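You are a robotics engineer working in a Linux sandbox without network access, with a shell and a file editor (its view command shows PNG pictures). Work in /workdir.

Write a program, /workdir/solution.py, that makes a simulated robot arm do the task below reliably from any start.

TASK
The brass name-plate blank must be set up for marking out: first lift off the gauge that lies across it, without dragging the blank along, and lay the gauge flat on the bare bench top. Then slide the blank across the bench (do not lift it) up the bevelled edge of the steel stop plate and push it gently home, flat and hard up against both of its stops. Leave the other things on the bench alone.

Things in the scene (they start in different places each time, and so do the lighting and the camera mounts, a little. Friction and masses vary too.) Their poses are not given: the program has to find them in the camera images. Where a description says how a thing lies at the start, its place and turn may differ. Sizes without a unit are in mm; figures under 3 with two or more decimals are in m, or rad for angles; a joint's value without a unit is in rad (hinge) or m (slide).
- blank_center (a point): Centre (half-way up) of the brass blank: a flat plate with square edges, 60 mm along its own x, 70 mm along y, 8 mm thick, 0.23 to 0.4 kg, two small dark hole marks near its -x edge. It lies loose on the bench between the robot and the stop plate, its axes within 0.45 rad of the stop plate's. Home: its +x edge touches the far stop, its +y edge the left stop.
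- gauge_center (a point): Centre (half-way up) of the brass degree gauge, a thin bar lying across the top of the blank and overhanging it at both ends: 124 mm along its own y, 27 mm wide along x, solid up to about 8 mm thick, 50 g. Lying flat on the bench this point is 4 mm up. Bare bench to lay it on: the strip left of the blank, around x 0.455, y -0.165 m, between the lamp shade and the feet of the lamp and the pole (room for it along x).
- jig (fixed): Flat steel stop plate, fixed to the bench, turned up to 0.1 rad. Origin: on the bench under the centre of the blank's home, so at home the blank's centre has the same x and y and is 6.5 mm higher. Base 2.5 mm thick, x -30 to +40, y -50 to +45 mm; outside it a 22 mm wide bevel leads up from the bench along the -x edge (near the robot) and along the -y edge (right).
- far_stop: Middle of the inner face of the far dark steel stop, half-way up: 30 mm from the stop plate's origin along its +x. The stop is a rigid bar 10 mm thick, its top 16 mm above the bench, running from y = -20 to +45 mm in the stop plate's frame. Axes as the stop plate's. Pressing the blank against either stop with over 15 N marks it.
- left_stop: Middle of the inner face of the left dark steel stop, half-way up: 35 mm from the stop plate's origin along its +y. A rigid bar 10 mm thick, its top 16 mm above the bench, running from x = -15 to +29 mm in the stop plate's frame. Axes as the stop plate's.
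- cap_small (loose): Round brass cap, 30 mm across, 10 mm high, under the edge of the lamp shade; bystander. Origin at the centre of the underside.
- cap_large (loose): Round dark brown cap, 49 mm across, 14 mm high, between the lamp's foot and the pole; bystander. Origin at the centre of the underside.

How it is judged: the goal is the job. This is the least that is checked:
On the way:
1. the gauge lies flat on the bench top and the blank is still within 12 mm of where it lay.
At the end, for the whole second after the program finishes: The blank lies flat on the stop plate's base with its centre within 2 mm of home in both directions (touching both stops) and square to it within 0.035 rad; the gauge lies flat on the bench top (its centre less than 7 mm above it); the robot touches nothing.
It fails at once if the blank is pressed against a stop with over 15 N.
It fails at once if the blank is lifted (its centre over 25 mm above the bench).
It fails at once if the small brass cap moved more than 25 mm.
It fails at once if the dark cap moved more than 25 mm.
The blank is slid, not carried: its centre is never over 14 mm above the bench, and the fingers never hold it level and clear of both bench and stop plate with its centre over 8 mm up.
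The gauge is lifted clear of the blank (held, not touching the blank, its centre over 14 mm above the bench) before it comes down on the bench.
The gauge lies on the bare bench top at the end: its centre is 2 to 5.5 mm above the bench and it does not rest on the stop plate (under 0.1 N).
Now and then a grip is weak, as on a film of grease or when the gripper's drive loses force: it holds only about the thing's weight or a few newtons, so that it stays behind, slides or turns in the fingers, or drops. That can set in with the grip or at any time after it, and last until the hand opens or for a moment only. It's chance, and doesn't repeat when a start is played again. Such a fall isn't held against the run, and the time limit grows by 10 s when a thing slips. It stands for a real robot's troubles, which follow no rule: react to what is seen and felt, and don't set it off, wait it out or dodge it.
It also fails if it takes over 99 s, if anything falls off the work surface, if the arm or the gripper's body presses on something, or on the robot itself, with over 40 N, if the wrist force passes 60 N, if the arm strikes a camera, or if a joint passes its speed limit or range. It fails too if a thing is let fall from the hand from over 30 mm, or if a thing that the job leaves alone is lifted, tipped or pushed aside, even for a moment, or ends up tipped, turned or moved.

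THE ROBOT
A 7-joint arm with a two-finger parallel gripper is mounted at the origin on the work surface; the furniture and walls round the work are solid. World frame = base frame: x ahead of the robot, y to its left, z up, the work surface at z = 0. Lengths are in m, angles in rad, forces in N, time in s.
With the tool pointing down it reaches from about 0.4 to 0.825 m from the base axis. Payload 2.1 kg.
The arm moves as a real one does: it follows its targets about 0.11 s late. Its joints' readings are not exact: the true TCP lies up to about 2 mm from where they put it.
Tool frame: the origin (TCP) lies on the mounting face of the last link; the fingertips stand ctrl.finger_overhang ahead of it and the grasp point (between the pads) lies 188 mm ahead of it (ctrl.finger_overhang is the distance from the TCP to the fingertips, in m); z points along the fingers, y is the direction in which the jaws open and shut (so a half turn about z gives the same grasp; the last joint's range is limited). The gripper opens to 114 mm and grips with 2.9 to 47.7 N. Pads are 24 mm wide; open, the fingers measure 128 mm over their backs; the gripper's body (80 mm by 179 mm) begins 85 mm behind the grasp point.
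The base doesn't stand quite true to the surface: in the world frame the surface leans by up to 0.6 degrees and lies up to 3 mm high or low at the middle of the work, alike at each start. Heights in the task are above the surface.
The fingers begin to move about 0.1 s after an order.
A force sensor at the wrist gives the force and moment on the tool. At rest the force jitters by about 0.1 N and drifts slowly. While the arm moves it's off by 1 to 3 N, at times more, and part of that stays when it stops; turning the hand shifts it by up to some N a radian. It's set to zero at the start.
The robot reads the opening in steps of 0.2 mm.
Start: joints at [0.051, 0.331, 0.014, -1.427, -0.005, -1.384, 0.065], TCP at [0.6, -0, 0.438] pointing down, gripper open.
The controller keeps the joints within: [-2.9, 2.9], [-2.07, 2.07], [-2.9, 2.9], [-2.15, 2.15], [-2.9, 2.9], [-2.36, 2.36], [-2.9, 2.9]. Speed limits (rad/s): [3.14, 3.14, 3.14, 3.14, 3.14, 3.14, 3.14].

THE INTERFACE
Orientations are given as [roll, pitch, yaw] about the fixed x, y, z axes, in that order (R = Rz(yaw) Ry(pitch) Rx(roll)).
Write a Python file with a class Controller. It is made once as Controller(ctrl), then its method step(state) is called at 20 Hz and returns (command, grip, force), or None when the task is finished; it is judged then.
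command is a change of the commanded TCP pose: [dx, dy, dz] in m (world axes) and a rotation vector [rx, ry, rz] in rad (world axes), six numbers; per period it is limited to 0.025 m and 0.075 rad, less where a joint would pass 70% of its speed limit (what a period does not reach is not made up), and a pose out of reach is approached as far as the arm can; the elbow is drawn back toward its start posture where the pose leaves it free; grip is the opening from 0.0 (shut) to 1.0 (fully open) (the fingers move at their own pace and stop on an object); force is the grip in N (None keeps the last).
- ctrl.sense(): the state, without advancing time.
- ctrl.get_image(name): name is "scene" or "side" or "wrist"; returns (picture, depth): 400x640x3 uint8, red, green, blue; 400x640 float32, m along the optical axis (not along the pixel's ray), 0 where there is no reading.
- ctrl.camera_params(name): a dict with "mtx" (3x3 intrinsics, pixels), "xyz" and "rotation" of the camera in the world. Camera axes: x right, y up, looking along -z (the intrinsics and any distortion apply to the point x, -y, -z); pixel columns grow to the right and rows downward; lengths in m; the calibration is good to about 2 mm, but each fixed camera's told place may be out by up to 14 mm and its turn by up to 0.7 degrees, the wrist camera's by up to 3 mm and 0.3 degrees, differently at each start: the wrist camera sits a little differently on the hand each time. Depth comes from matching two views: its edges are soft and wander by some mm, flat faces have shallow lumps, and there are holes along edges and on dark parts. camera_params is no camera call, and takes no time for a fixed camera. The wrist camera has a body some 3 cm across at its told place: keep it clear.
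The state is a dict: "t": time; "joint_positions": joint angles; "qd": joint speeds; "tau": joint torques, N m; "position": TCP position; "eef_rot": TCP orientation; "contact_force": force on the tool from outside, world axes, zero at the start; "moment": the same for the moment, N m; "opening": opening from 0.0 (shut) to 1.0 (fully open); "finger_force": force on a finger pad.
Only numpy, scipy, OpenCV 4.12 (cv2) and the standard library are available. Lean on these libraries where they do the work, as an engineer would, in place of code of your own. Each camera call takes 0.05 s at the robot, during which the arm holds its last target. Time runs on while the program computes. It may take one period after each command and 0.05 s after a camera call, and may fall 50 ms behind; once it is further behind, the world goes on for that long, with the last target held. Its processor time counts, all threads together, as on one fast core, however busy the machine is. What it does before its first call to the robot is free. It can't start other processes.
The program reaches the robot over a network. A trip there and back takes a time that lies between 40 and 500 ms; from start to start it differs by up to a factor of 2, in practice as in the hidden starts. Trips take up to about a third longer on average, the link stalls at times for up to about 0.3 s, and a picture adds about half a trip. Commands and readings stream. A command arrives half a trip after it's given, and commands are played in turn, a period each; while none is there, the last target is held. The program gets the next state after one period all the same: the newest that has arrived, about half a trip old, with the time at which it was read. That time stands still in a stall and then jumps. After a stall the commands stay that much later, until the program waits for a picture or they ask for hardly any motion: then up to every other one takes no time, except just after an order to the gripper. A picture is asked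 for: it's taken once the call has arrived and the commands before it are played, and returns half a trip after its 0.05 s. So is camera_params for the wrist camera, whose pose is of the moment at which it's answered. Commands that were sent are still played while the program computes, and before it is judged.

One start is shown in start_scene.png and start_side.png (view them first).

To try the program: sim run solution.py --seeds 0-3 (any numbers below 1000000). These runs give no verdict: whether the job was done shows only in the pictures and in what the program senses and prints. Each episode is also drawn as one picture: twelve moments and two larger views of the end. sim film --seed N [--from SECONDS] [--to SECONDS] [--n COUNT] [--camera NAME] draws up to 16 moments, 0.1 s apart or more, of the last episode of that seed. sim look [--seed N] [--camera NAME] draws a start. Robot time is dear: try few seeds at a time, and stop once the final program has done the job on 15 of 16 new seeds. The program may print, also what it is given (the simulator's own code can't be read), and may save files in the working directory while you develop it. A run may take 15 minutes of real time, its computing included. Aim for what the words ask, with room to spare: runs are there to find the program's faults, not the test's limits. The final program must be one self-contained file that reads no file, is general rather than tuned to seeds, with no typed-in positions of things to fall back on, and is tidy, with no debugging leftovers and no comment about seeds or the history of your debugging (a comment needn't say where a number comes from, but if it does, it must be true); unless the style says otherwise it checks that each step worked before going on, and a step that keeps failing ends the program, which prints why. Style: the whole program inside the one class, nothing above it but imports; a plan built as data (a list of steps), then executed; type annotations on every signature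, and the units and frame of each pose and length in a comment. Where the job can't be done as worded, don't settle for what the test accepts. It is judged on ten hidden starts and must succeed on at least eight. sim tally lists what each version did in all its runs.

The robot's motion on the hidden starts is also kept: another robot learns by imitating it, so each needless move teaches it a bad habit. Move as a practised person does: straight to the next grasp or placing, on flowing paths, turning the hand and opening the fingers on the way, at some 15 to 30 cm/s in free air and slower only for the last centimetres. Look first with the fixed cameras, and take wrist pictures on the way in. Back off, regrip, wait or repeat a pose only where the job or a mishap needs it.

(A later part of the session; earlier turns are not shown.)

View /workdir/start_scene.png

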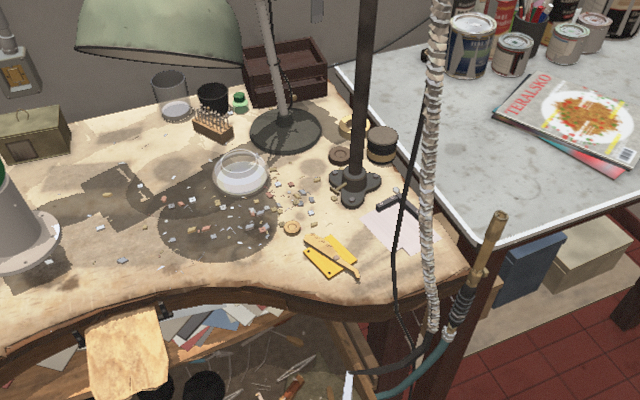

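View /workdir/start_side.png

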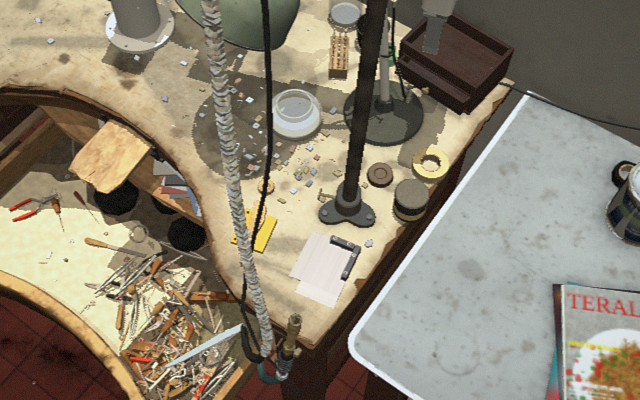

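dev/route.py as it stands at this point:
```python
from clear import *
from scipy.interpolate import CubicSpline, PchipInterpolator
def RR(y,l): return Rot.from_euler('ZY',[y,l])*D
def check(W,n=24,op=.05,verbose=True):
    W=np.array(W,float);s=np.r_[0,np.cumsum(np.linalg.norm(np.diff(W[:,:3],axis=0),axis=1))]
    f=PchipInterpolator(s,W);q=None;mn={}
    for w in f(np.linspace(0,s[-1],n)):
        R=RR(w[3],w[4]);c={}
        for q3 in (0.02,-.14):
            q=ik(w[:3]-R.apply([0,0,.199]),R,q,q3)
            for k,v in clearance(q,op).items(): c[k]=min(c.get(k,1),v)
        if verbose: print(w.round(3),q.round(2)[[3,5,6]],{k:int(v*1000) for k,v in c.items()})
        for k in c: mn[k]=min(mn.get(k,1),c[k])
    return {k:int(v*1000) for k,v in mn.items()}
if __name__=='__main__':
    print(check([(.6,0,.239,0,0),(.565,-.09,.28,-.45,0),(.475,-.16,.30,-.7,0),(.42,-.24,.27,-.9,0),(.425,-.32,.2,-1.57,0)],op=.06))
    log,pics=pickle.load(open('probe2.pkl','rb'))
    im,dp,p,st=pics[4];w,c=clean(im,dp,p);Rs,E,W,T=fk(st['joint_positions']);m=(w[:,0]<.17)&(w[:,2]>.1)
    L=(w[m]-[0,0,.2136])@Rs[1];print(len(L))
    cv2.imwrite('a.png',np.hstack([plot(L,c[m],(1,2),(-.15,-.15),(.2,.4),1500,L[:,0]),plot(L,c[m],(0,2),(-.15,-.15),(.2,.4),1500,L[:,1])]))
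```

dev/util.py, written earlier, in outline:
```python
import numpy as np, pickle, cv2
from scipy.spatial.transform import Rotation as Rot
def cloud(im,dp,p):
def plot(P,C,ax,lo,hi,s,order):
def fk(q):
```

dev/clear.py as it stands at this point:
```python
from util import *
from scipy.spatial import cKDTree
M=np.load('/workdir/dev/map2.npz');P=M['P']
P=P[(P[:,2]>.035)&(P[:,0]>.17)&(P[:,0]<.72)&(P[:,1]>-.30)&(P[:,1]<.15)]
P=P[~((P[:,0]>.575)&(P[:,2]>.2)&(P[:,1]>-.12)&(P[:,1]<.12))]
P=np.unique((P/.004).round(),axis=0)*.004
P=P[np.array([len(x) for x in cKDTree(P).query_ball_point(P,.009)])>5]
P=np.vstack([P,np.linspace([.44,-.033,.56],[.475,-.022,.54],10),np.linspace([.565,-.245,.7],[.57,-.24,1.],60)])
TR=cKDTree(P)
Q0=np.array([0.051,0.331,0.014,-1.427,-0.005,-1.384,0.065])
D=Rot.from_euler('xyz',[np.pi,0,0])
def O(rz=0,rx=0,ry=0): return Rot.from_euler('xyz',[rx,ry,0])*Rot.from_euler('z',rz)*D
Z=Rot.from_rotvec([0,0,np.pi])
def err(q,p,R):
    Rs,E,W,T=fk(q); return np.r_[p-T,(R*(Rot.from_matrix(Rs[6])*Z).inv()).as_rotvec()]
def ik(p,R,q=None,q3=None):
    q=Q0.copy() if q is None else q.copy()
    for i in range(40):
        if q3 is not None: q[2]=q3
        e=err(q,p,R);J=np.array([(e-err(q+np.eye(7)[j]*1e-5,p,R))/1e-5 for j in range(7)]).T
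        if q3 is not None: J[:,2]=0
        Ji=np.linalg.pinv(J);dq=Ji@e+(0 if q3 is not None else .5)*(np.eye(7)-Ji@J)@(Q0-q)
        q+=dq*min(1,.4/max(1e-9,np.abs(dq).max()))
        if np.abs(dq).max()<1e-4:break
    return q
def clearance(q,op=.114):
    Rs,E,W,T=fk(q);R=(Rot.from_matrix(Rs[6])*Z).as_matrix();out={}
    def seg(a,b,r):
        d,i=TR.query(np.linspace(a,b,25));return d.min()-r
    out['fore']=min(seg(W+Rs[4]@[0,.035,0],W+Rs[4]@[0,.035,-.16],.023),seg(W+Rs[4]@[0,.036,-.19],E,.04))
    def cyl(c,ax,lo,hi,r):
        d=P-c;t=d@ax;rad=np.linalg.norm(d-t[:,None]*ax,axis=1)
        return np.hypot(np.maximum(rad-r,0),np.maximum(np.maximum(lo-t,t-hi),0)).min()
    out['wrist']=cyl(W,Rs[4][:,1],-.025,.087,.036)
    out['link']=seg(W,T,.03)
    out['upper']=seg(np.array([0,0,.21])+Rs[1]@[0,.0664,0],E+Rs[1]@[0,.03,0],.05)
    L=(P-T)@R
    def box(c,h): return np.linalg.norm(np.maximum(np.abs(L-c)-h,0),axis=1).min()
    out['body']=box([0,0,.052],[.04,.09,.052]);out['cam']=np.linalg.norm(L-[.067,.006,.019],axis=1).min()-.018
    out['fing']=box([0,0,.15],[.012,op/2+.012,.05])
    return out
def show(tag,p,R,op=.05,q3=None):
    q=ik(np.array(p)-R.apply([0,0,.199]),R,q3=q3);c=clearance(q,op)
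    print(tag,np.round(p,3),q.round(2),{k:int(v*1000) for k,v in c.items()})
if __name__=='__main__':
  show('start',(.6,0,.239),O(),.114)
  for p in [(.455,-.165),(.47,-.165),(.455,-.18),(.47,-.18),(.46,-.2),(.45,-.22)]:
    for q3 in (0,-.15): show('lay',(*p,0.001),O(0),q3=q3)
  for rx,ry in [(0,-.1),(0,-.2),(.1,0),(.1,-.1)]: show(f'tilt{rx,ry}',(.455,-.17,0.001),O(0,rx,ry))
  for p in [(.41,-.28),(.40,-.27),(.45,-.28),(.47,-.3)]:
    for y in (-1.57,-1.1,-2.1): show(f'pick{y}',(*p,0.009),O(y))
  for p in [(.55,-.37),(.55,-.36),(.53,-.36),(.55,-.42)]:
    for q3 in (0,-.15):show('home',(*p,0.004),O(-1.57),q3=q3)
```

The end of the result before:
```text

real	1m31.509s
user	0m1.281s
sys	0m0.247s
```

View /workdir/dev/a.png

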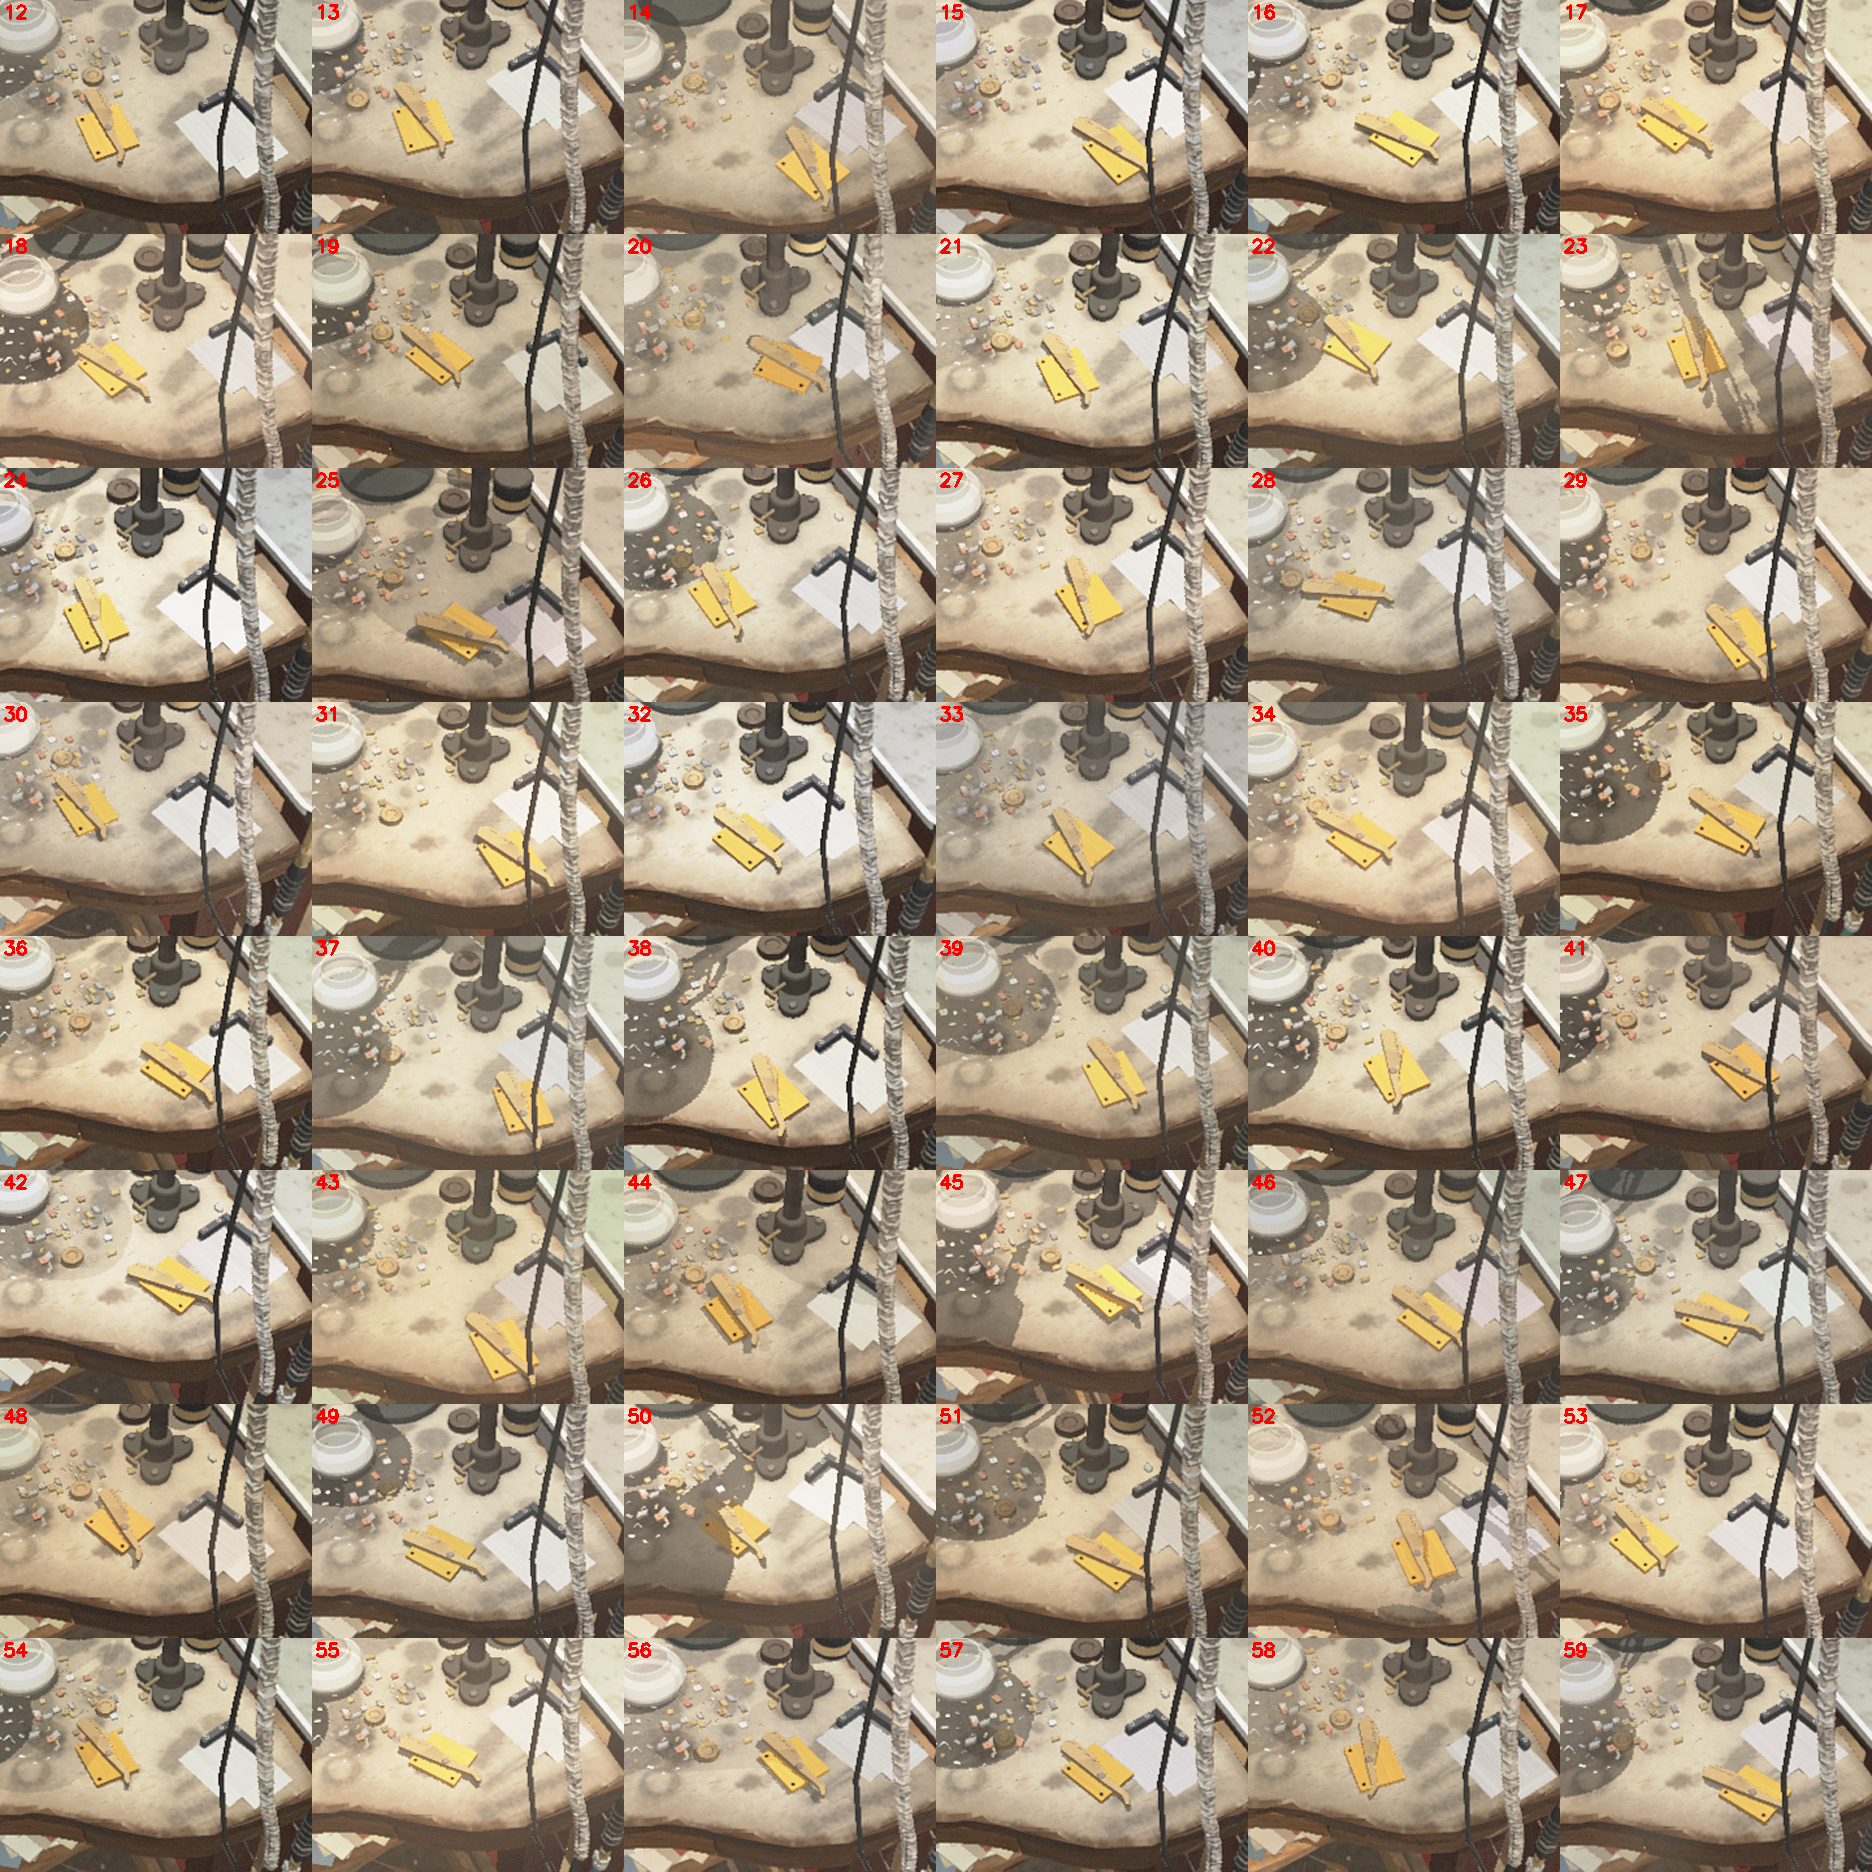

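```bash
cd /workdir/dev; cat > lay.py <<'E'
from route import *
import itertools,sys
from multiprocessing import Pool
def f(a):
    x,y,yaw,l=a;R=RR(yaw,l);c={};q=None
    for q3 in (0,-.27):
        q=ik(np.array([x,y,.002])-R.apply([0,0,.199]),R,q,q3)
        for k,v in clearance(q,.045).items(): c[k]=min(c.get(k,1),v)
    return min(c.values()),a,{k:int(v*1000) for k,v in c.items()},q.round(2)
A=list(itertools.product((.44,.45,.46),(-.17,-.185,-.2),(-.9,-.6,-.4,-.2,0,.2),(0,.1,.2,.3)))
r=sorted(Pool(4).map(f,A),key=lambda t:-t[0])
for t in r[:25]: print(t[1:])
E
OMP_NUM_THREADS=1 OPENBLAS_NUM_THREADS=1 python lay.py
cat > v6.py <<'E'
from util import *
import glob
I=[]
for f in sorted(glob.glob('view_*.pkl')):
    im,dp,p,st=pickle.load(open(f,'rb'))[1][2]
    w=cloud(im,dp,p);R=Rot.from_euler('xyz',st['eef_rot']);L=(w-st['position'])@R.as_matrix()
    g=cv2.dilate(dp,np.ones((3,3)))-cv2.erode(dp,np.ones((3,3)))
    m=(dp>0)&(dp<.22)&(g<.006);Q=L[m]
    print(f,R.inv().apply(p['xyz']-st['position']).round(4),p['mtx'][0,0].round(1),st['opening'])
    if len(I)<3: I.append(np.hstack([plot(Q,im[m]*2,(1,2),(-.1,.04),(.1,.22),3000,Q[:,0])[:530],plot(Q,im[m]*2,(0,2),(-.04,.04),(.06,.22),3000,-np.abs(Q[:,1]))[:530],plot(Q,im[m]*2,(1,0),(-.1,-.09),(.1,.09),3000,Q[:,2])[:530]]))
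cv2.imwrite('a.png',np.vstack(I))
E
python v6.py
```

View /workdir/dev/a.png

```text
((0.44, -0.185, -0.9, 0.2), {'fore': 6, 'wrist': 9, 'link': 22, 'upper': 95, 'body': 20, 'cam': 11, 'fing': 36}, array([-0.18,  0.51, -0.27, -1.81,  0.26, -1.03,  0.32]))
((0.45, -0.2, -0.9, 0.1), {'fore': 0, 'wrist': 25, 'link': 35, 'upper': 104, 'body': 21, 'cam': 13, 'fing': 42}, array([-0.16,  0.47, -0.27, -1.85,  0.21, -0.93,  0.36]))
((0.45, -0.185, -0.9, 0.2), {'fore': 3, 'wrist': 0, 'link': 12, 'upper': 91, 'body': 14, 'cam': 2, 'fing': 42}, array([-0.17,  0.52, -0.27, -1.79,  0.26, -1.04,  0.32]))
((0.44, -0.2, -0.9, 0.1), {'fore': 0, 'wrist': 34, 'link': 45, 'upper': 107, 'body': 27, 'cam': 23, 'fing': 45}, array([-0.17,  0.46, -0.27, -1.88,  0.21, -0.92,  0.35]))
((0.44, -0.2, -0.9, 0.2), {'fore': 14, 'wrist': 0, 'link': 20, 'upper': 90, 'body': 8, 'cam': 17, 'fing': 44}, array([-0.21,  0.52, -0.27, -1.8 ,  0.25, -1.04,  0.3 ]))
((0.45, -0.2, -0.9, 0.2), {'fore': 5, 'wrist': 0, 'link': 10, 'upper': 86, 'body': 2, 'cam': 9, 'fing': 38}, array([-0.2 ,  0.53, -0.27, -1.77,  0.26, -1.05,  0.3 ]))
((0.46, -0.2, -0.9, 0.1), {'fore': 0, 'wrist': 17, 'link': 26, 'upper': 100, 'body': 15, 'cam': 4, 'fing': 36}, array([-0.16,  0.49, -0.27, -1.83,  0.22, -0.94,  0.36]))
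((0.44, -0.17, -0.9, 0.3), {'fore': 0, 'wrist': 0, 'link': 0, 'upper': 81, 'body': 14, 'cam': 2, 'fing': 27}, array([-0.19,  0.56, -0.27, -1.75,  0.3 , -1.14,  0.29]))
((0.46, -0.2, -0.9, 0.2), {'fore': -2, 'wrist': 0, 'link': 0, 'upper': 83, 'body': 0, 'cam': 3, 'fing': 32}, array([-0.2 ,  0.55, -0.27, -1.75,  0.26, -1.06,  0.31]))
((0.44, -0.17, -0.9, 0.2), {'fore': -3, 'wrist': 17, 'link': 26, 'upper': 99, 'body': 32, 'cam': 11, 'fing': 24}, array([-0.15,  0.5 , -0.27, -1.83,  0.26, -1.02,  0.34]))
((0.44, -0.2, -0.6, 0.1), {'fore': -4, 'wrist': 33, 'link': 41, 'upper': 107, 'body': 38, 'cam': 3, 'fing': 40}, array([-0.15,  0.46, -0.27, -1.87,  0.17, -0.93,  0.09]))
((0.45, -0.17, -0.9, 0.2), {'fore': -5, 'wrist': 9, 'link': 17, 'upper': 96, 'body': 25, 'cam': 1, 'fing': 31}, array([-0.15,  0.51, -0.27, -1.81,  0.26, -1.03,  0.35]))
((0.45, -0.2, -0.6, 0.1), {'fore': -4, 'wrist': 24, 'link': 31, 'upper': 104, 'body': 30, 'cam': -6, 'fing': 39}, array([-0.14,  0.48, -0.27, -1.85,  0.18, -0.94,  0.09]))
((0.44, -0.185, -0.9, 0.1), {'fore': -6, 'wrist': 42, 'link': 49, 'upper': 112, 'body': 39, 'cam': 22, 'fing': 33}, array([-0.14,  0.45, -0.27, -1.89,  0.21, -0.91,  0.38]))
((0.44, -0.2, -0.4, 0.1), {'fore': -7, 'wrist': 33, 'link': 40, 'upper': 108, 'body': 40, 'cam': -2, 'fing': 33}, array([-0.14,  0.46, -0.27, -1.87,  0.15, -0.93, -0.08]))
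((0.45, -0.185, -0.9, 0.1), {'fore': -7, 'wrist': 33, 'link': 40, 'upper': 108, 'body': 33, 'cam': 12, 'fing': 39}, array([-0.13,  0.46, -0.27, -1.87,  0.21, -0.92,  0.38]))
((0.46, -0.185, -0.9, 0.2), {'fore': 2, 'wrist': 0, 'link': 3, 'upper': 88, 'body': 7, 'cam': -7, 'fing': 43}, array([-0.17,  0.54, -0.27, -1.77,  0.26, -1.05,  0.33]))
((0.46, -0.17, -0.9, 0.2), {'fore': -7, 'wrist': 1, 'link': 8, 'upper': 92, 'body': 19, 'cam': -8, 'fing': 37}, array([-0.14,  0.53, -0.27, -1.78,  0.27, -1.04,  0.35]))
((0.44, -0.185, -0.9, 0.3), {'fore': -9, 'wrist': 0, 'link': 0, 'upper': 76, 'body': 2, 'cam': 9, 'fing': 38}, array([-0.22,  0.57, -0.27, -1.74,  0.3 , -1.15,  0.27]))
((0.44, -0.2, 0, 0), {'fore': -9, 'wrist': 19, 'link': 27, 'upper': 123, 'body': 36, 'cam': 23, 'fing': 20}, array([-0.12,  0.4 , -0.27, -1.96,  0.15, -0.8 , -0.48]))
((0.44, -0.2, -0.2, 0), {'fore': -9, 'wrist': 19, 'link': 27, 'upper': 123, 'body': 37, 'cam': 16, 'fing': 24}, array([-0.12,  0.4 , -0.27, -1.96,  0.15, -0.8 , -0.28]))
((0.44, -0.2, -0.9, 0), {'fore': -9, 'wrist': 19, 'link': 27, 'upper': 123, 'body': 44, 'cam': 33, 'fing': 42}, array([-0.12,  0.4 , -0.27, -1.96,  0.15, -0.8 ,  0.42]))
((0.44, -0.2, -0.6, 0), {'fore': -9, 'wrist': 19, 'link': 27, 'upper': 123, 'body': 47, 'cam': 18, 'fing': 37}, array([-0.12,  0.4 , -0.27, -1.96,  0.15, -0.8 ,  0.12]))
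((0.44, -0.2, 0.2, 0), {'fore': -9, 'wrist': 19, 'link': 27, 'upper': 123, 'body': 30, 'cam': 33, 'fing': 18}, array([-0.12,  0.4 , -0.27, -1.96,  0.15, -0.8 , -0.68]))
((0.44, -0.2, -0.4, 0), {'fore': -9, 'wrist': 19, 'link': 27, 'upper': 123, 'body': 40, 'cam': 15, 'fing': 30}, array([-0.12,  0.4 , -0.27, -1.96,  0.15, -0.8 , -0.08]))
view_1032318.pkl [0.0666 0.0083 0.0185] 401.6 1.0006693676237448
view_1089215.pkl [0.0666 0.0084 0.0184] 401.6 1.0006693676237448
view_1090014.pkl [0.0666 0.0084 0.0184] 401.6 1.0006693676237448
view_1179711.pkl [0.0666 0.0084 0.0184] 401.6 1.0006693676237448
view_821914.pkl [0.0666 0.0084 0.0184] 401.6 1.0006693676237448
view_841781.pkl [0.0666 0.0084 0.0184] 401.6 1.0006693676237448
view_850063.pkl [0.0666 0.0084 0.0184] 401.6 1.0006693676237448
view_880641.pkl [0.0666 0.0084 0.0185] 401.6 1.0006693676237448
view_899202.pkl [0.0666 0.0084 0.0184] 401.6 1.0006693676237448
view_910609.pkl [0.0666 0.0084 0.0185] 401.6 1.0006693676237448
```

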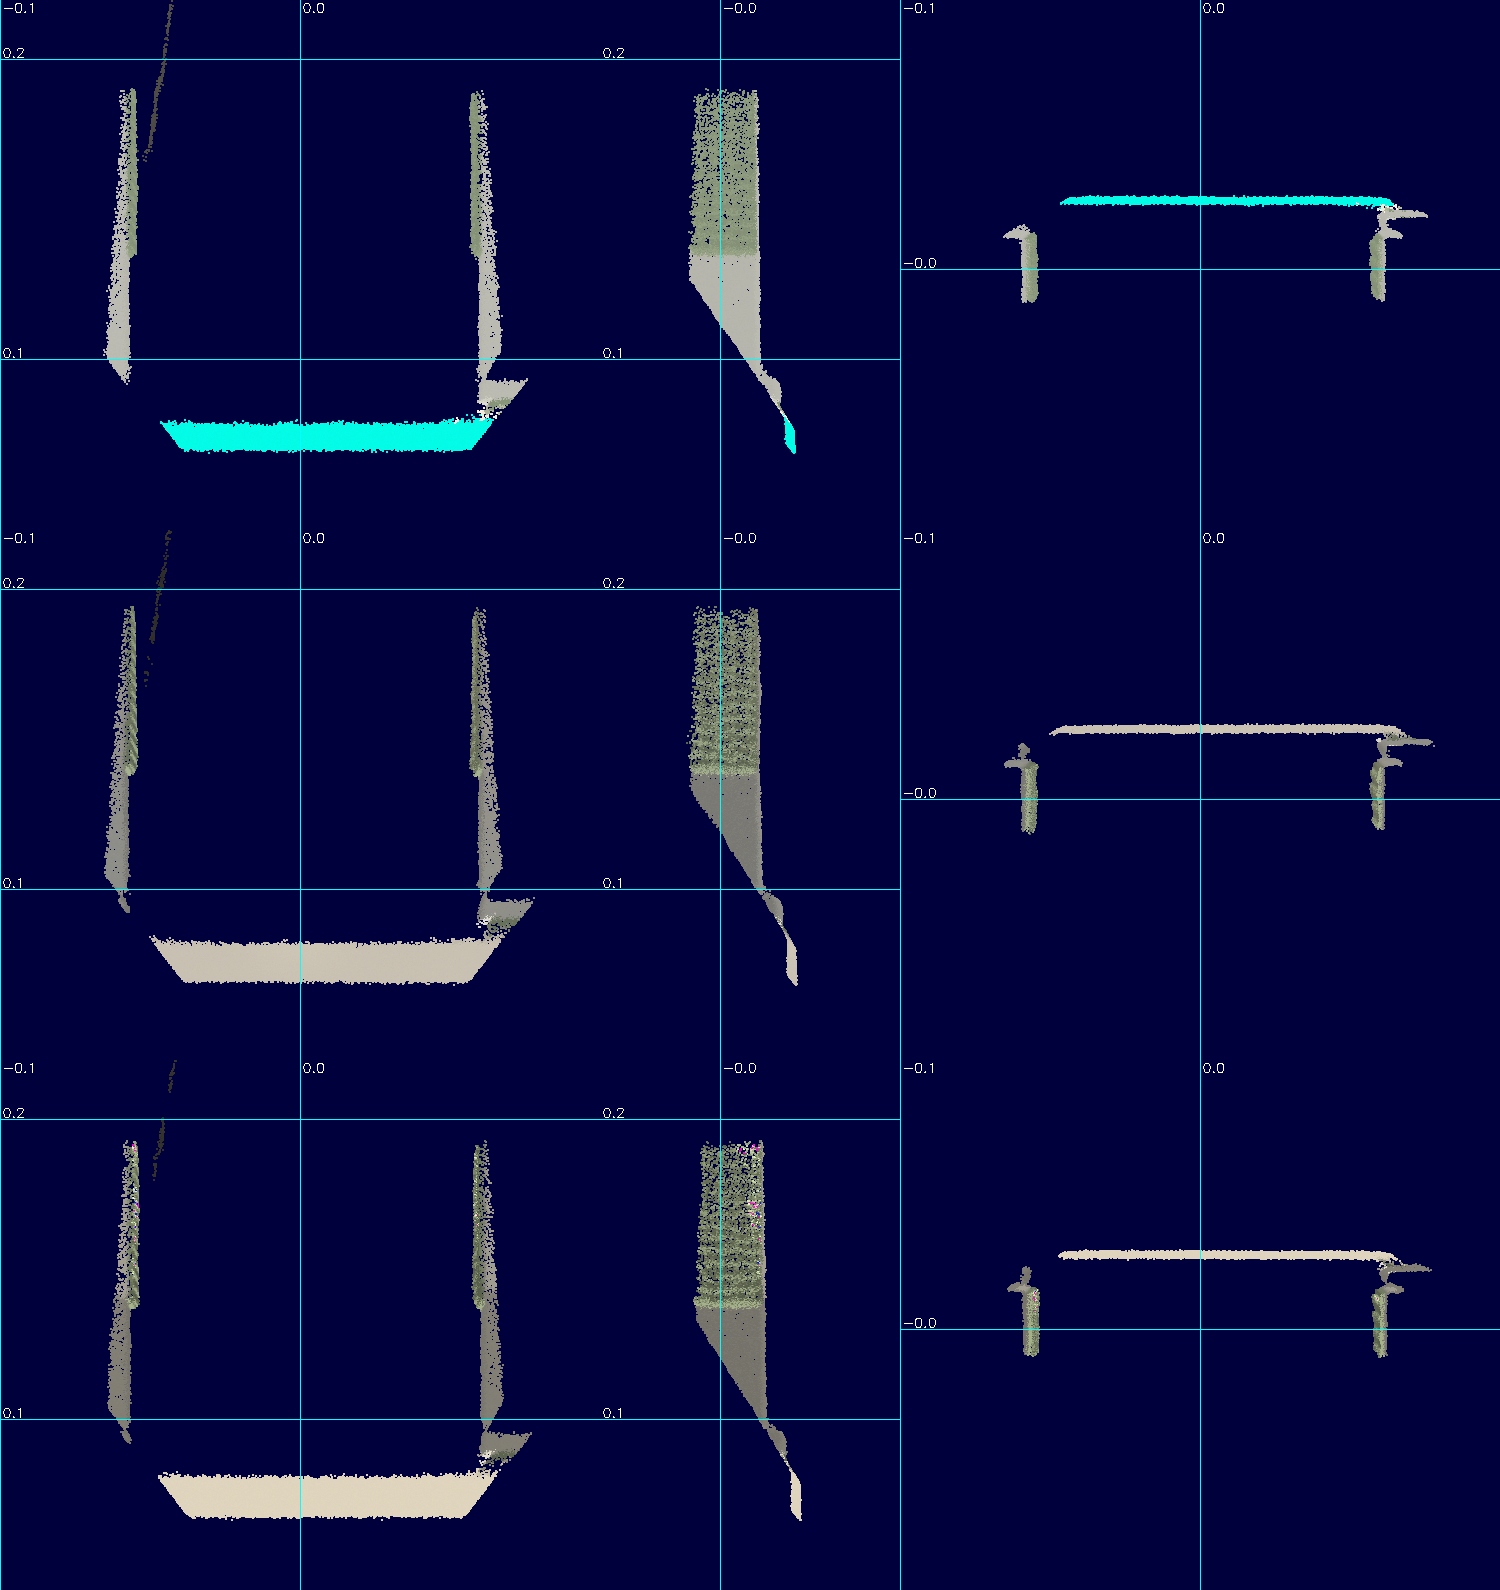

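```bash
cd /workdir/dev; cat > elbow.py <<'E'
from clear import *
import glob
def jac(q):
    Rs,E,W,T=fk(q);S=np.array([0,0,.2136])
    pts=[S,S,S+Rs[1]@[0,.0664,0],E,E,W,W];J=np.zeros((6,7))
    for i in range(7):
        a=Rs[i][:,2 if i%2==0 else 1]*SG[i];J[:3,i]=np.cross(a,T-pts[i]);J[3:,i]=a
    return J
if __name__=='__main__':
  rows=[];y=[]
  for f in ['probe.pkl','probe2.pkl',glob.glob('view_*')[0]]:
    log=pickle.load(open(f,'rb'))[0]
    for a,b in zip(log[:-6:6],log[6::6]):
        q=(a['joint_positions']+b['joint_positions'])/2;dq=b['joint_positions']-a['joint_positions']
        n=np.linalg.svd(jac(q))[2][-1];n*=np.sign(n[2]);dt=b['t']-a['t']
        rows.append(np.r_[n*(Q0-q)*dt,n*(Q0-q)*np.linalg.norm(dq)]);y.append(n@dq)
  A=np.array(rows);y=np.array(y)
  for cols in ([2],[0,2,4,6],[2,9],range(7)):
    cols=list(cols);x=np.linalg.lstsq(A[:,cols],y,rcond=None)[0];print(cols,x.round(3),y.std(),(A[:,cols]@x-y).std())
  log=pickle.load(open('probe.pkl','rb'))[0]
  for s in log[::12]: print(round(s['t'],1),s['joint_positions'].round(3)[[0,2,4,6]],end=';')
E
python elbow.py
```

```text
[2] [0.365] 0.007997074875339526 0.00602105147231921
[0, 2, 4, 6] [ 0.049  0.522 -2.466 -0.133] 0.007997074875339526 0.005239743839129711
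[2, 9] [0.245 0.499] 0.007997074875339526 0.00529568828091937
[0, 1, 2, 3, 4, 5, 6] [-0.006  0.633  0.587  0.543 -0.669 -1.814  0.045] 0.007997074875339526 0.0030148265287402434
0.0 [ 0.051  0.017 -0.     0.066];1.0 [ 0.04  -0.012  0.003  0.149];1.6 [ 0.014 -0.046  0.011  0.279];2.2 [-0.017 -0.072  0.017  0.407];2.8 [-0.055 -0.093  0.02   0.536];3.7 [-0.079 -0.083  0.015  0.525];4.3 [-0.114 -0.087  0.012  0.453];4.9 [-0.147 -0.096  0.008  0.376];5.8 [-0.17  -0.096  0.006  0.334];6.4 [-0.223 -0.113  0.006  0.266];7.0 [-0.28  -0.128  0.008  0.194];7.6 [-0.341 -0.139  0.008  0.127];8.5 [-0.375 -0.133  0.012  0.185];9.1 [-0.427 -0.138  0.02   0.292];10.0 [-0.45  -0.127  0.02   0.38 ];10.6 [-0.452 -0.133  0.027  0.653];11.2 [-0.452 -0.141  0.037  0.918];12.6 [-0.467 -0.126  0.035  0.97 ];13.2 [-0.491 -0.107  0.033  0.966];13.8 [-0.509 -0.091  0.032  0.962];14.7 [-0.523 -0.078  0.029  0.962];15.3 [-0.548 -0.068  0.025  0.948];15.9 [-0.573 -0.059  0.022  0.934];16.5 [-0.597 -0.05   0.019  0.92 ];17.1 [-0.62  -0.042  0.015  0.907];17.7 [-0.642 -0.034  0.012  0.894];18.3 [-0.663 -0.027  0.009  0.881];18.9 [-0.683 -0.02   0.006  0.868];19.5 [-0.703 -0.013  0.002  0.856];20.1 [-0.722 -0.006 -0.001  0.845];21.1 [-0.716 -0.002 -0.004  0.856];21.7 [-0.672 -0.004 -0.002  0.896];22.3 [-0.626 -0.006 -0.001  0.941];22.9 [-0.575 -0.009 -0.001  0.989];23.5 [-0.558 -0.002 -0.003  0.932];24.1 [-0.562  0.008 -0.006  0.817];24.7 [-0.564  0.015 -0.008  0.7  ];25.3 [-0.564  0.021 -0.009  0.584];25.9 [-0.565  0.028 -0.009  0.47 ];26.8 [-0.554  0.018 -0.008  0.465];27.4 [-0.544  0.011 -0.006  0.469];28.0 [-0.53   0.002 -0.005  0.474];28.6 [-0.516 -0.006 -0.005  0.479];29.2 [-0.502 -0.014 -0.004  0.485];29.8 [-0.488 -0.021 -0.004  0.492];30.4 [-0.475 -0.027 -0.004  0.5  ];31.0 [-0.461 -0.033 -0.006  0.508];31.6 [-0.447 -0.039 -0.006  0.518];32.2 [-0.434 -0.041 -0.009  0.527];
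```

```bash
cd /workdir/dev; sed -i 's/seg(W+Rs\[4\]@\[0,.036,-.19\],E,.04)/seg(W+Rs[4]@[0,.036,-.195],E,.035)/; s/E+Rs\[1\]@\[0,.03,0\],.05)/E+Rs[1]@[0,.0674,0],.042)/' clear.py; cat > lay.py <<'E'
from route import *
import itertools,sys
from multiprocessing import Pool
def f(a):
    x,y,yaw,l=a;R=RR(yaw,l);c={};q=None
    for q3 in (0.08,-.05):
        q=ik(np.array([x,y,.002])-R.apply([0,0,.199]),R,q,q3)
        for k,v in clearance(q,.045).items(): c[k]=min(c.get(k,1),v)
    return min(c.values()),a,{k:int(v*1000) for k,v in c.items()},q.round(2)
A=list(itertools.product((.43,.445,.46),(-.165,-.18,-.195,-.21),(-1.2,-1.,-.8,-.5,-.2,0,.25),(-.1,0,.1,.15,.2,.3,.4)))
r=sorted(Pool(4).map(f,A),key=lambda t:-t[0])
for t in r[:30]: print(t[1:])
print()
for t in [t for t in r if t[1][2]>-.6][:12]: print(t[1:])
M=np.load('map2.npz');P=[];C=[]
import glob
for fn in glob.glob('view_*'):
    w,c=clean(*pickle.load(open(fn,'rb'))[1][2][:3]);m=(w[:,2]>.007)&(w[:,2]<.08);P.append(w[m]);C.append(c[m])
log,pics=pickle.load(open('probe.pkl','rb'))
for i in (3,4):
    w,c=clean(*pics[i][:3]);m=(w[:,2]<.08);P.append(w[m]);C.append(c[m])
P=np.concatenate(P);C=np.concatenate(C)
cv2.imwrite('a.png',plot(P,C,(0,1),(.3,-.52),(.65,-.05),2400,P[:,2]))
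E
OMP_NUM_THREADS=1 OPENBLAS_NUM_THREADS=1 python lay.py
```

View /workdir/dev/a.png

```text
((0.43, -0.21, -0.8, 0.15), {'fore': 22, 'wrist': 23, 'link': 37, 'upper': 106, 'body': 23, 'cam': 23, 'fing': 46}, array([-0.38,  0.43, -0.05, -1.88,  0.09, -0.97,  0.32]))
((0.43, -0.18, -1.0, 0.2), {'fore': 20, 'wrist': 25, 'link': 37, 'upper': 108, 'body': 24, 'cam': 30, 'fing': 26}, array([-0.36,  0.43, -0.05, -1.89,  0.16, -0.99,  0.5 ]))
((0.43, -0.195, -0.8, 0.15), {'fore': 18, 'wrist': 30, 'link': 39, 'upper': 111, 'body': 33, 'cam': 19, 'fing': 35}, array([-0.35,  0.42, -0.05, -1.9 ,  0.1 , -0.96,  0.34]))
((0.43, -0.195, -1.0, 0.15), {'fore': 17, 'wrist': 33, 'link': 46, 'upper': 112, 'body': 21, 'cam': 36, 'fing': 37}, array([-0.37,  0.41, -0.05, -1.91,  0.13, -0.95,  0.51]))
((0.445, -0.165, -1.2, 0.2), {'fore': 16, 'wrist': 27, 'link': 36, 'upper': 110, 'body': 18, 'cam': 33, 'fing': 16}, array([-0.34,  0.43, -0.05, -1.89,  0.2 , -0.97,  0.69]))
((0.445, -0.195, -1.0, 0.1), {'fore': 15, 'wrist': 36, 'link': 43, 'upper': 115, 'body': 22, 'cam': 25, 'fing': 43}, array([-0.34,  0.41, -0.05, -1.91,  0.1 , -0.9 ,  0.55]))
((0.43, -0.195, -0.8, 0.2), {'fore': 23, 'wrist': 14, 'link': 26, 'upper': 102, 'body': 24, 'cam': 14, 'fing': 37}, array([-0.36,  0.45, -0.05, -1.86,  0.11, -1.02,  0.32]))
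((0.43, -0.21, -0.8, 0.1), {'fore': 14, 'wrist': 40, 'link': 50, 'upper': 115, 'body': 32, 'cam': 27, 'fing': 45}, array([-0.36,  0.4 , -0.05, -1.93,  0.07, -0.91,  0.34]))
((0.445, -0.21, -0.8, 0.1), {'fore': 20, 'wrist': 27, 'link': 35, 'upper': 110, 'body': 22, 'cam': 14, 'fing': 38}, array([-0.35,  0.43, -0.05, -1.89,  0.07, -0.92,  0.35]))
((0.445, -0.18, -1.0, 0.15), {'fore': 13, 'wrist': 28, 'link': 35, 'upper': 112, 'body': 25, 'cam': 19, 'fing': 32}, array([-0.33,  0.43, -0.05, -1.89,  0.13, -0.95,  0.54]))
((0.43, -0.18, -0.8, 0.2), {'fore': 15, 'wrist': 21, 'link': 29, 'upper': 107, 'body': 35, 'cam': 13, 'fing': 26}, array([-0.34,  0.44, -0.05, -1.88,  0.12, -1.01,  0.34]))
((0.445, -0.18, -1.2, 0.15), {'fore': 17, 'wrist': 33, 'link': 42, 'upper': 113, 'body': 13, 'cam': 37, 'fing': 28}, array([-0.34,  0.42, -0.05, -1.91,  0.16, -0.93,  0.71]))
((0.43, -0.21, -1.0, 0.1), {'fore': 13, 'wrist': 41, 'link': 53, 'upper': 115, 'body': 18, 'cam': 43, 'fing': 44}, array([-0.38,  0.4 , -0.05, -1.93,  0.09, -0.9 ,  0.52]))
((0.445, -0.195, -1.0, 0.15), {'fore': 21, 'wrist': 20, 'link': 31, 'upper': 107, 'body': 13, 'cam': 22, 'fing': 45}, array([-0.36,  0.44, -0.05, -1.88,  0.13, -0.96,  0.52]))
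((0.43, -0.165, -1.0, 0.2), {'fore': 13, 'wrist': 33, 'link': 41, 'upper': 113, 'body': 37, 'cam': 30, 'fing': 13}, array([-0.33,  0.42, -0.05, -1.91,  0.16, -0.99,  0.52]))
((0.445, -0.165, -1.0, 0.2), {'fore': 13, 'wrist': 20, 'link': 27, 'upper': 108, 'body': 28, 'cam': 15, 'fing': 21}, array([-0.32,  0.44, -0.05, -1.87,  0.17, -1.  ,  0.53]))
((0.43, -0.18, -1.0, 0.15), {'fore': 13, 'wrist': 41, 'link': 49, 'upper': 117, 'body': 33, 'cam': 34, 'fing': 24}, array([-0.34,  0.4 , -0.05, -1.93,  0.13, -0.94,  0.53]))
((0.445, -0.18, -1.0, 0.2), {'fore': 21, 'wrist': 12, 'link': 22, 'upper': 103, 'body': 16, 'cam': 15, 'fing': 34}, array([-0.35,  0.45, -0.05, -1.85,  0.16, -1.01,  0.51]))
((0.46, -0.165, -1.2, 0.2), {'fore': 17, 'wrist': 14, 'link': 22, 'upper': 105, 'body': 12, 'cam': 18, 'fing': 23}, array([-0.33,  0.45, -0.05, -1.85,  0.2 , -0.98,  0.7 ]))
((0.43, -0.195, -1.0, 0.2), {'fore': 23, 'wrist': 17, 'link': 35, 'upper': 103, 'body': 11, 'cam': 34, 'fing': 38}, array([-0.39,  0.44, -0.05, -1.87,  0.15, -1.  ,  0.47]))
((0.46, -0.195, -1.0, 0.1), {'fore': 14, 'wrist': 23, 'link': 29, 'upper': 110, 'body': 14, 'cam': 11, 'fing': 40}, array([-0.33,  0.43, -0.05, -1.88,  0.1 , -0.92,  0.56]))
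((0.43, -0.18, -0.8, 0.15), {'fore': 10, 'wrist': 37, 'link': 44, 'upper': 116, 'body': 44, 'cam': 19, 'fing': 25}, array([-0.32,  0.41, -0.05, -1.92,  0.1 , -0.95,  0.37]))
((0.43, -0.165, -1.2, 0.2), {'fore': 13, 'wrist': 39, 'link': 48, 'upper': 115, 'body': 23, 'cam': 48, 'fing': 10}, array([-0.35,  0.41, -0.05, -1.92,  0.2 , -0.96,  0.67]))
((0.445, -0.195, -0.8, 0.1), {'fore': 12, 'wrist': 33, 'link': 40, 'upper': 115, 'body': 33, 'cam': 10, 'fing': 44}, array([-0.33,  0.41, -0.05, -1.91,  0.08, -0.91,  0.38]))
((0.445, -0.21, -0.8, 0.15), {'fore': 23, 'wrist': 10, 'link': 22, 'upper': 101, 'body': 12, 'cam': 10, 'fing': 36}, array([-0.37,  0.45, -0.05, -1.85,  0.09, -0.98,  0.33]))
((0.43, -0.18, -1.2, 0.15), {'fore': 10, 'wrist': 41, 'link': 45, 'upper': 118, 'body': 19, 'cam': 52, 'fing': 23}, array([-0.35,  0.39, -0.05, -1.94,  0.16, -0.92,  0.69]))
((0.445, -0.21, -1.0, 0.1), {'fore': 20, 'wrist': 29, 'link': 40, 'upper': 110, 'body': 10, 'cam': 30, 'fing': 36}, array([-0.36,  0.42, -0.05, -1.9 ,  0.1 , -0.91,  0.53]))
((0.445, -0.18, -1.2, 0.1), {'fore': 10, 'wrist': 41, 'link': 46, 'upper': 121, 'body': 23, 'cam': 39, 'fing': 26}, array([-0.32,  0.39, -0.05, -1.94,  0.12, -0.88,  0.75]))
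((0.43, -0.195, -0.8, 0.1), {'fore': 9, 'wrist': 40, 'link': 46, 'upper': 120, 'body': 43, 'cam': 25, 'fing': 34}, array([-0.34,  0.39, -0.05, -1.94,  0.08, -0.9 ,  0.37]))
((0.445, -0.165, -1.2, 0.15), {'fore': 9, 'wrist': 41, 'link': 47, 'upper': 118, 'body': 27, 'cam': 36, 'fing': 14}, array([-0.32,  0.41, -0.05, -1.92,  0.16, -0.92,  0.73]))

((0.43, -0.21, -0.5, 0.1), {'fore': 13, 'wrist': 39, 'link': 46, 'upper': 116, 'body': 44, 'cam': 8, 'fing': 35}, array([-0.34,  0.41, -0.05, -1.92,  0.04, -0.91,  0.08]))
((0.43, -0.195, -0.5, 0.1), {'fore': 8, 'wrist': 41, 'link': 47, 'upper': 121, 'body': 45, 'cam': 9, 'fing': 26}, array([-0.32,  0.4 , -0.05, -1.94,  0.04, -0.91,  0.11]))
((0.46, -0.21, 0.25, 0), {'fore': 8, 'wrist': 40, 'link': 48, 'upper': 122, 'body': 9, 'cam': 17, 'fing': 8}, array([-0.31,  0.39, -0.05, -1.94,  0.03, -0.81, -0.63]))
((0.43, -0.21, 0, 0.1), {'fore': 6, 'wrist': 41, 'link': 48, 'upper': 120, 'body': 38, 'cam': 11, 'fing': 23}, array([-0.31,  0.4 , -0.05, -1.94, -0.02, -0.9 , -0.34]))
((0.43, -0.21, 0, 0.15), {'fore': 4, 'wrist': 25, 'link': 32, 'upper': 113, 'body': 28, 'cam': 5, 'fing': 24}, array([-0.3 ,  0.43, -0.05, -1.9 , -0.04, -0.95, -0.32]))
((0.43, -0.21, -0.2, 0.1), {'fore': 10, 'wrist': 40, 'link': 46, 'upper': 118, 'body': 40, 'cam': 3, 'fing': 27}, array([-0.32,  0.4 , -0.05, -1.93,  0.  , -0.91, -0.17]))
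((0.43, -0.18, -0.5, 0.15), {'fore': 3, 'wrist': 33, 'link': 40, 'upper': 117, 'body': 46, 'cam': 7, 'fing': 18}, array([-0.29,  0.42, -0.05, -1.91,  0.05, -0.96,  0.12]))
((0.445, -0.21, 0.25, 0), {'fore': 3, 'wrist': 27, 'link': 37, 'upper': 126, 'body': 24, 'cam': 25, 'fing': 20}, array([-0.32,  0.37, -0.05, -1.97,  0.03, -0.8 , -0.64]))
((0.445, -0.21, 0, 0), {'fore': 3, 'wrist': 27, 'link': 37, 'upper': 126, 'body': 37, 'cam': 13, 'fing': 27}, array([-0.32,  0.37, -0.05, -1.97,  0.03, -0.8 , -0.39]))
((0.445, -0.21, -0.2, 0), {'fore': 3, 'wrist': 27, 'link': 37, 'upper': 126, 'body': 37, 'cam': 7, 'fing': 33}, array([-0.32,  0.37, -0.05, -1.97,  0.03, -0.8 , -0.19]))
((0.445, -0.21, -0.5, 0), {'fore': 3, 'wrist': 27, 'link': 37, 'upper': 126, 'body': 48, 'cam': 9, 'fing': 40}, array([-0.32,  0.37, -0.05, -1.97,  0.03, -0.8 ,  0.11]))
((0.43, -0.195, -0.2, 0.1), {'fore': 2, 'wrist': 40, 'link': 46, 'upper': 123, 'body': 40, 'cam': 12, 'fing': 16}, array([-0.3 ,  0.39, -0.05, -1.94,  0.01, -0.9 , -0.15]))
```

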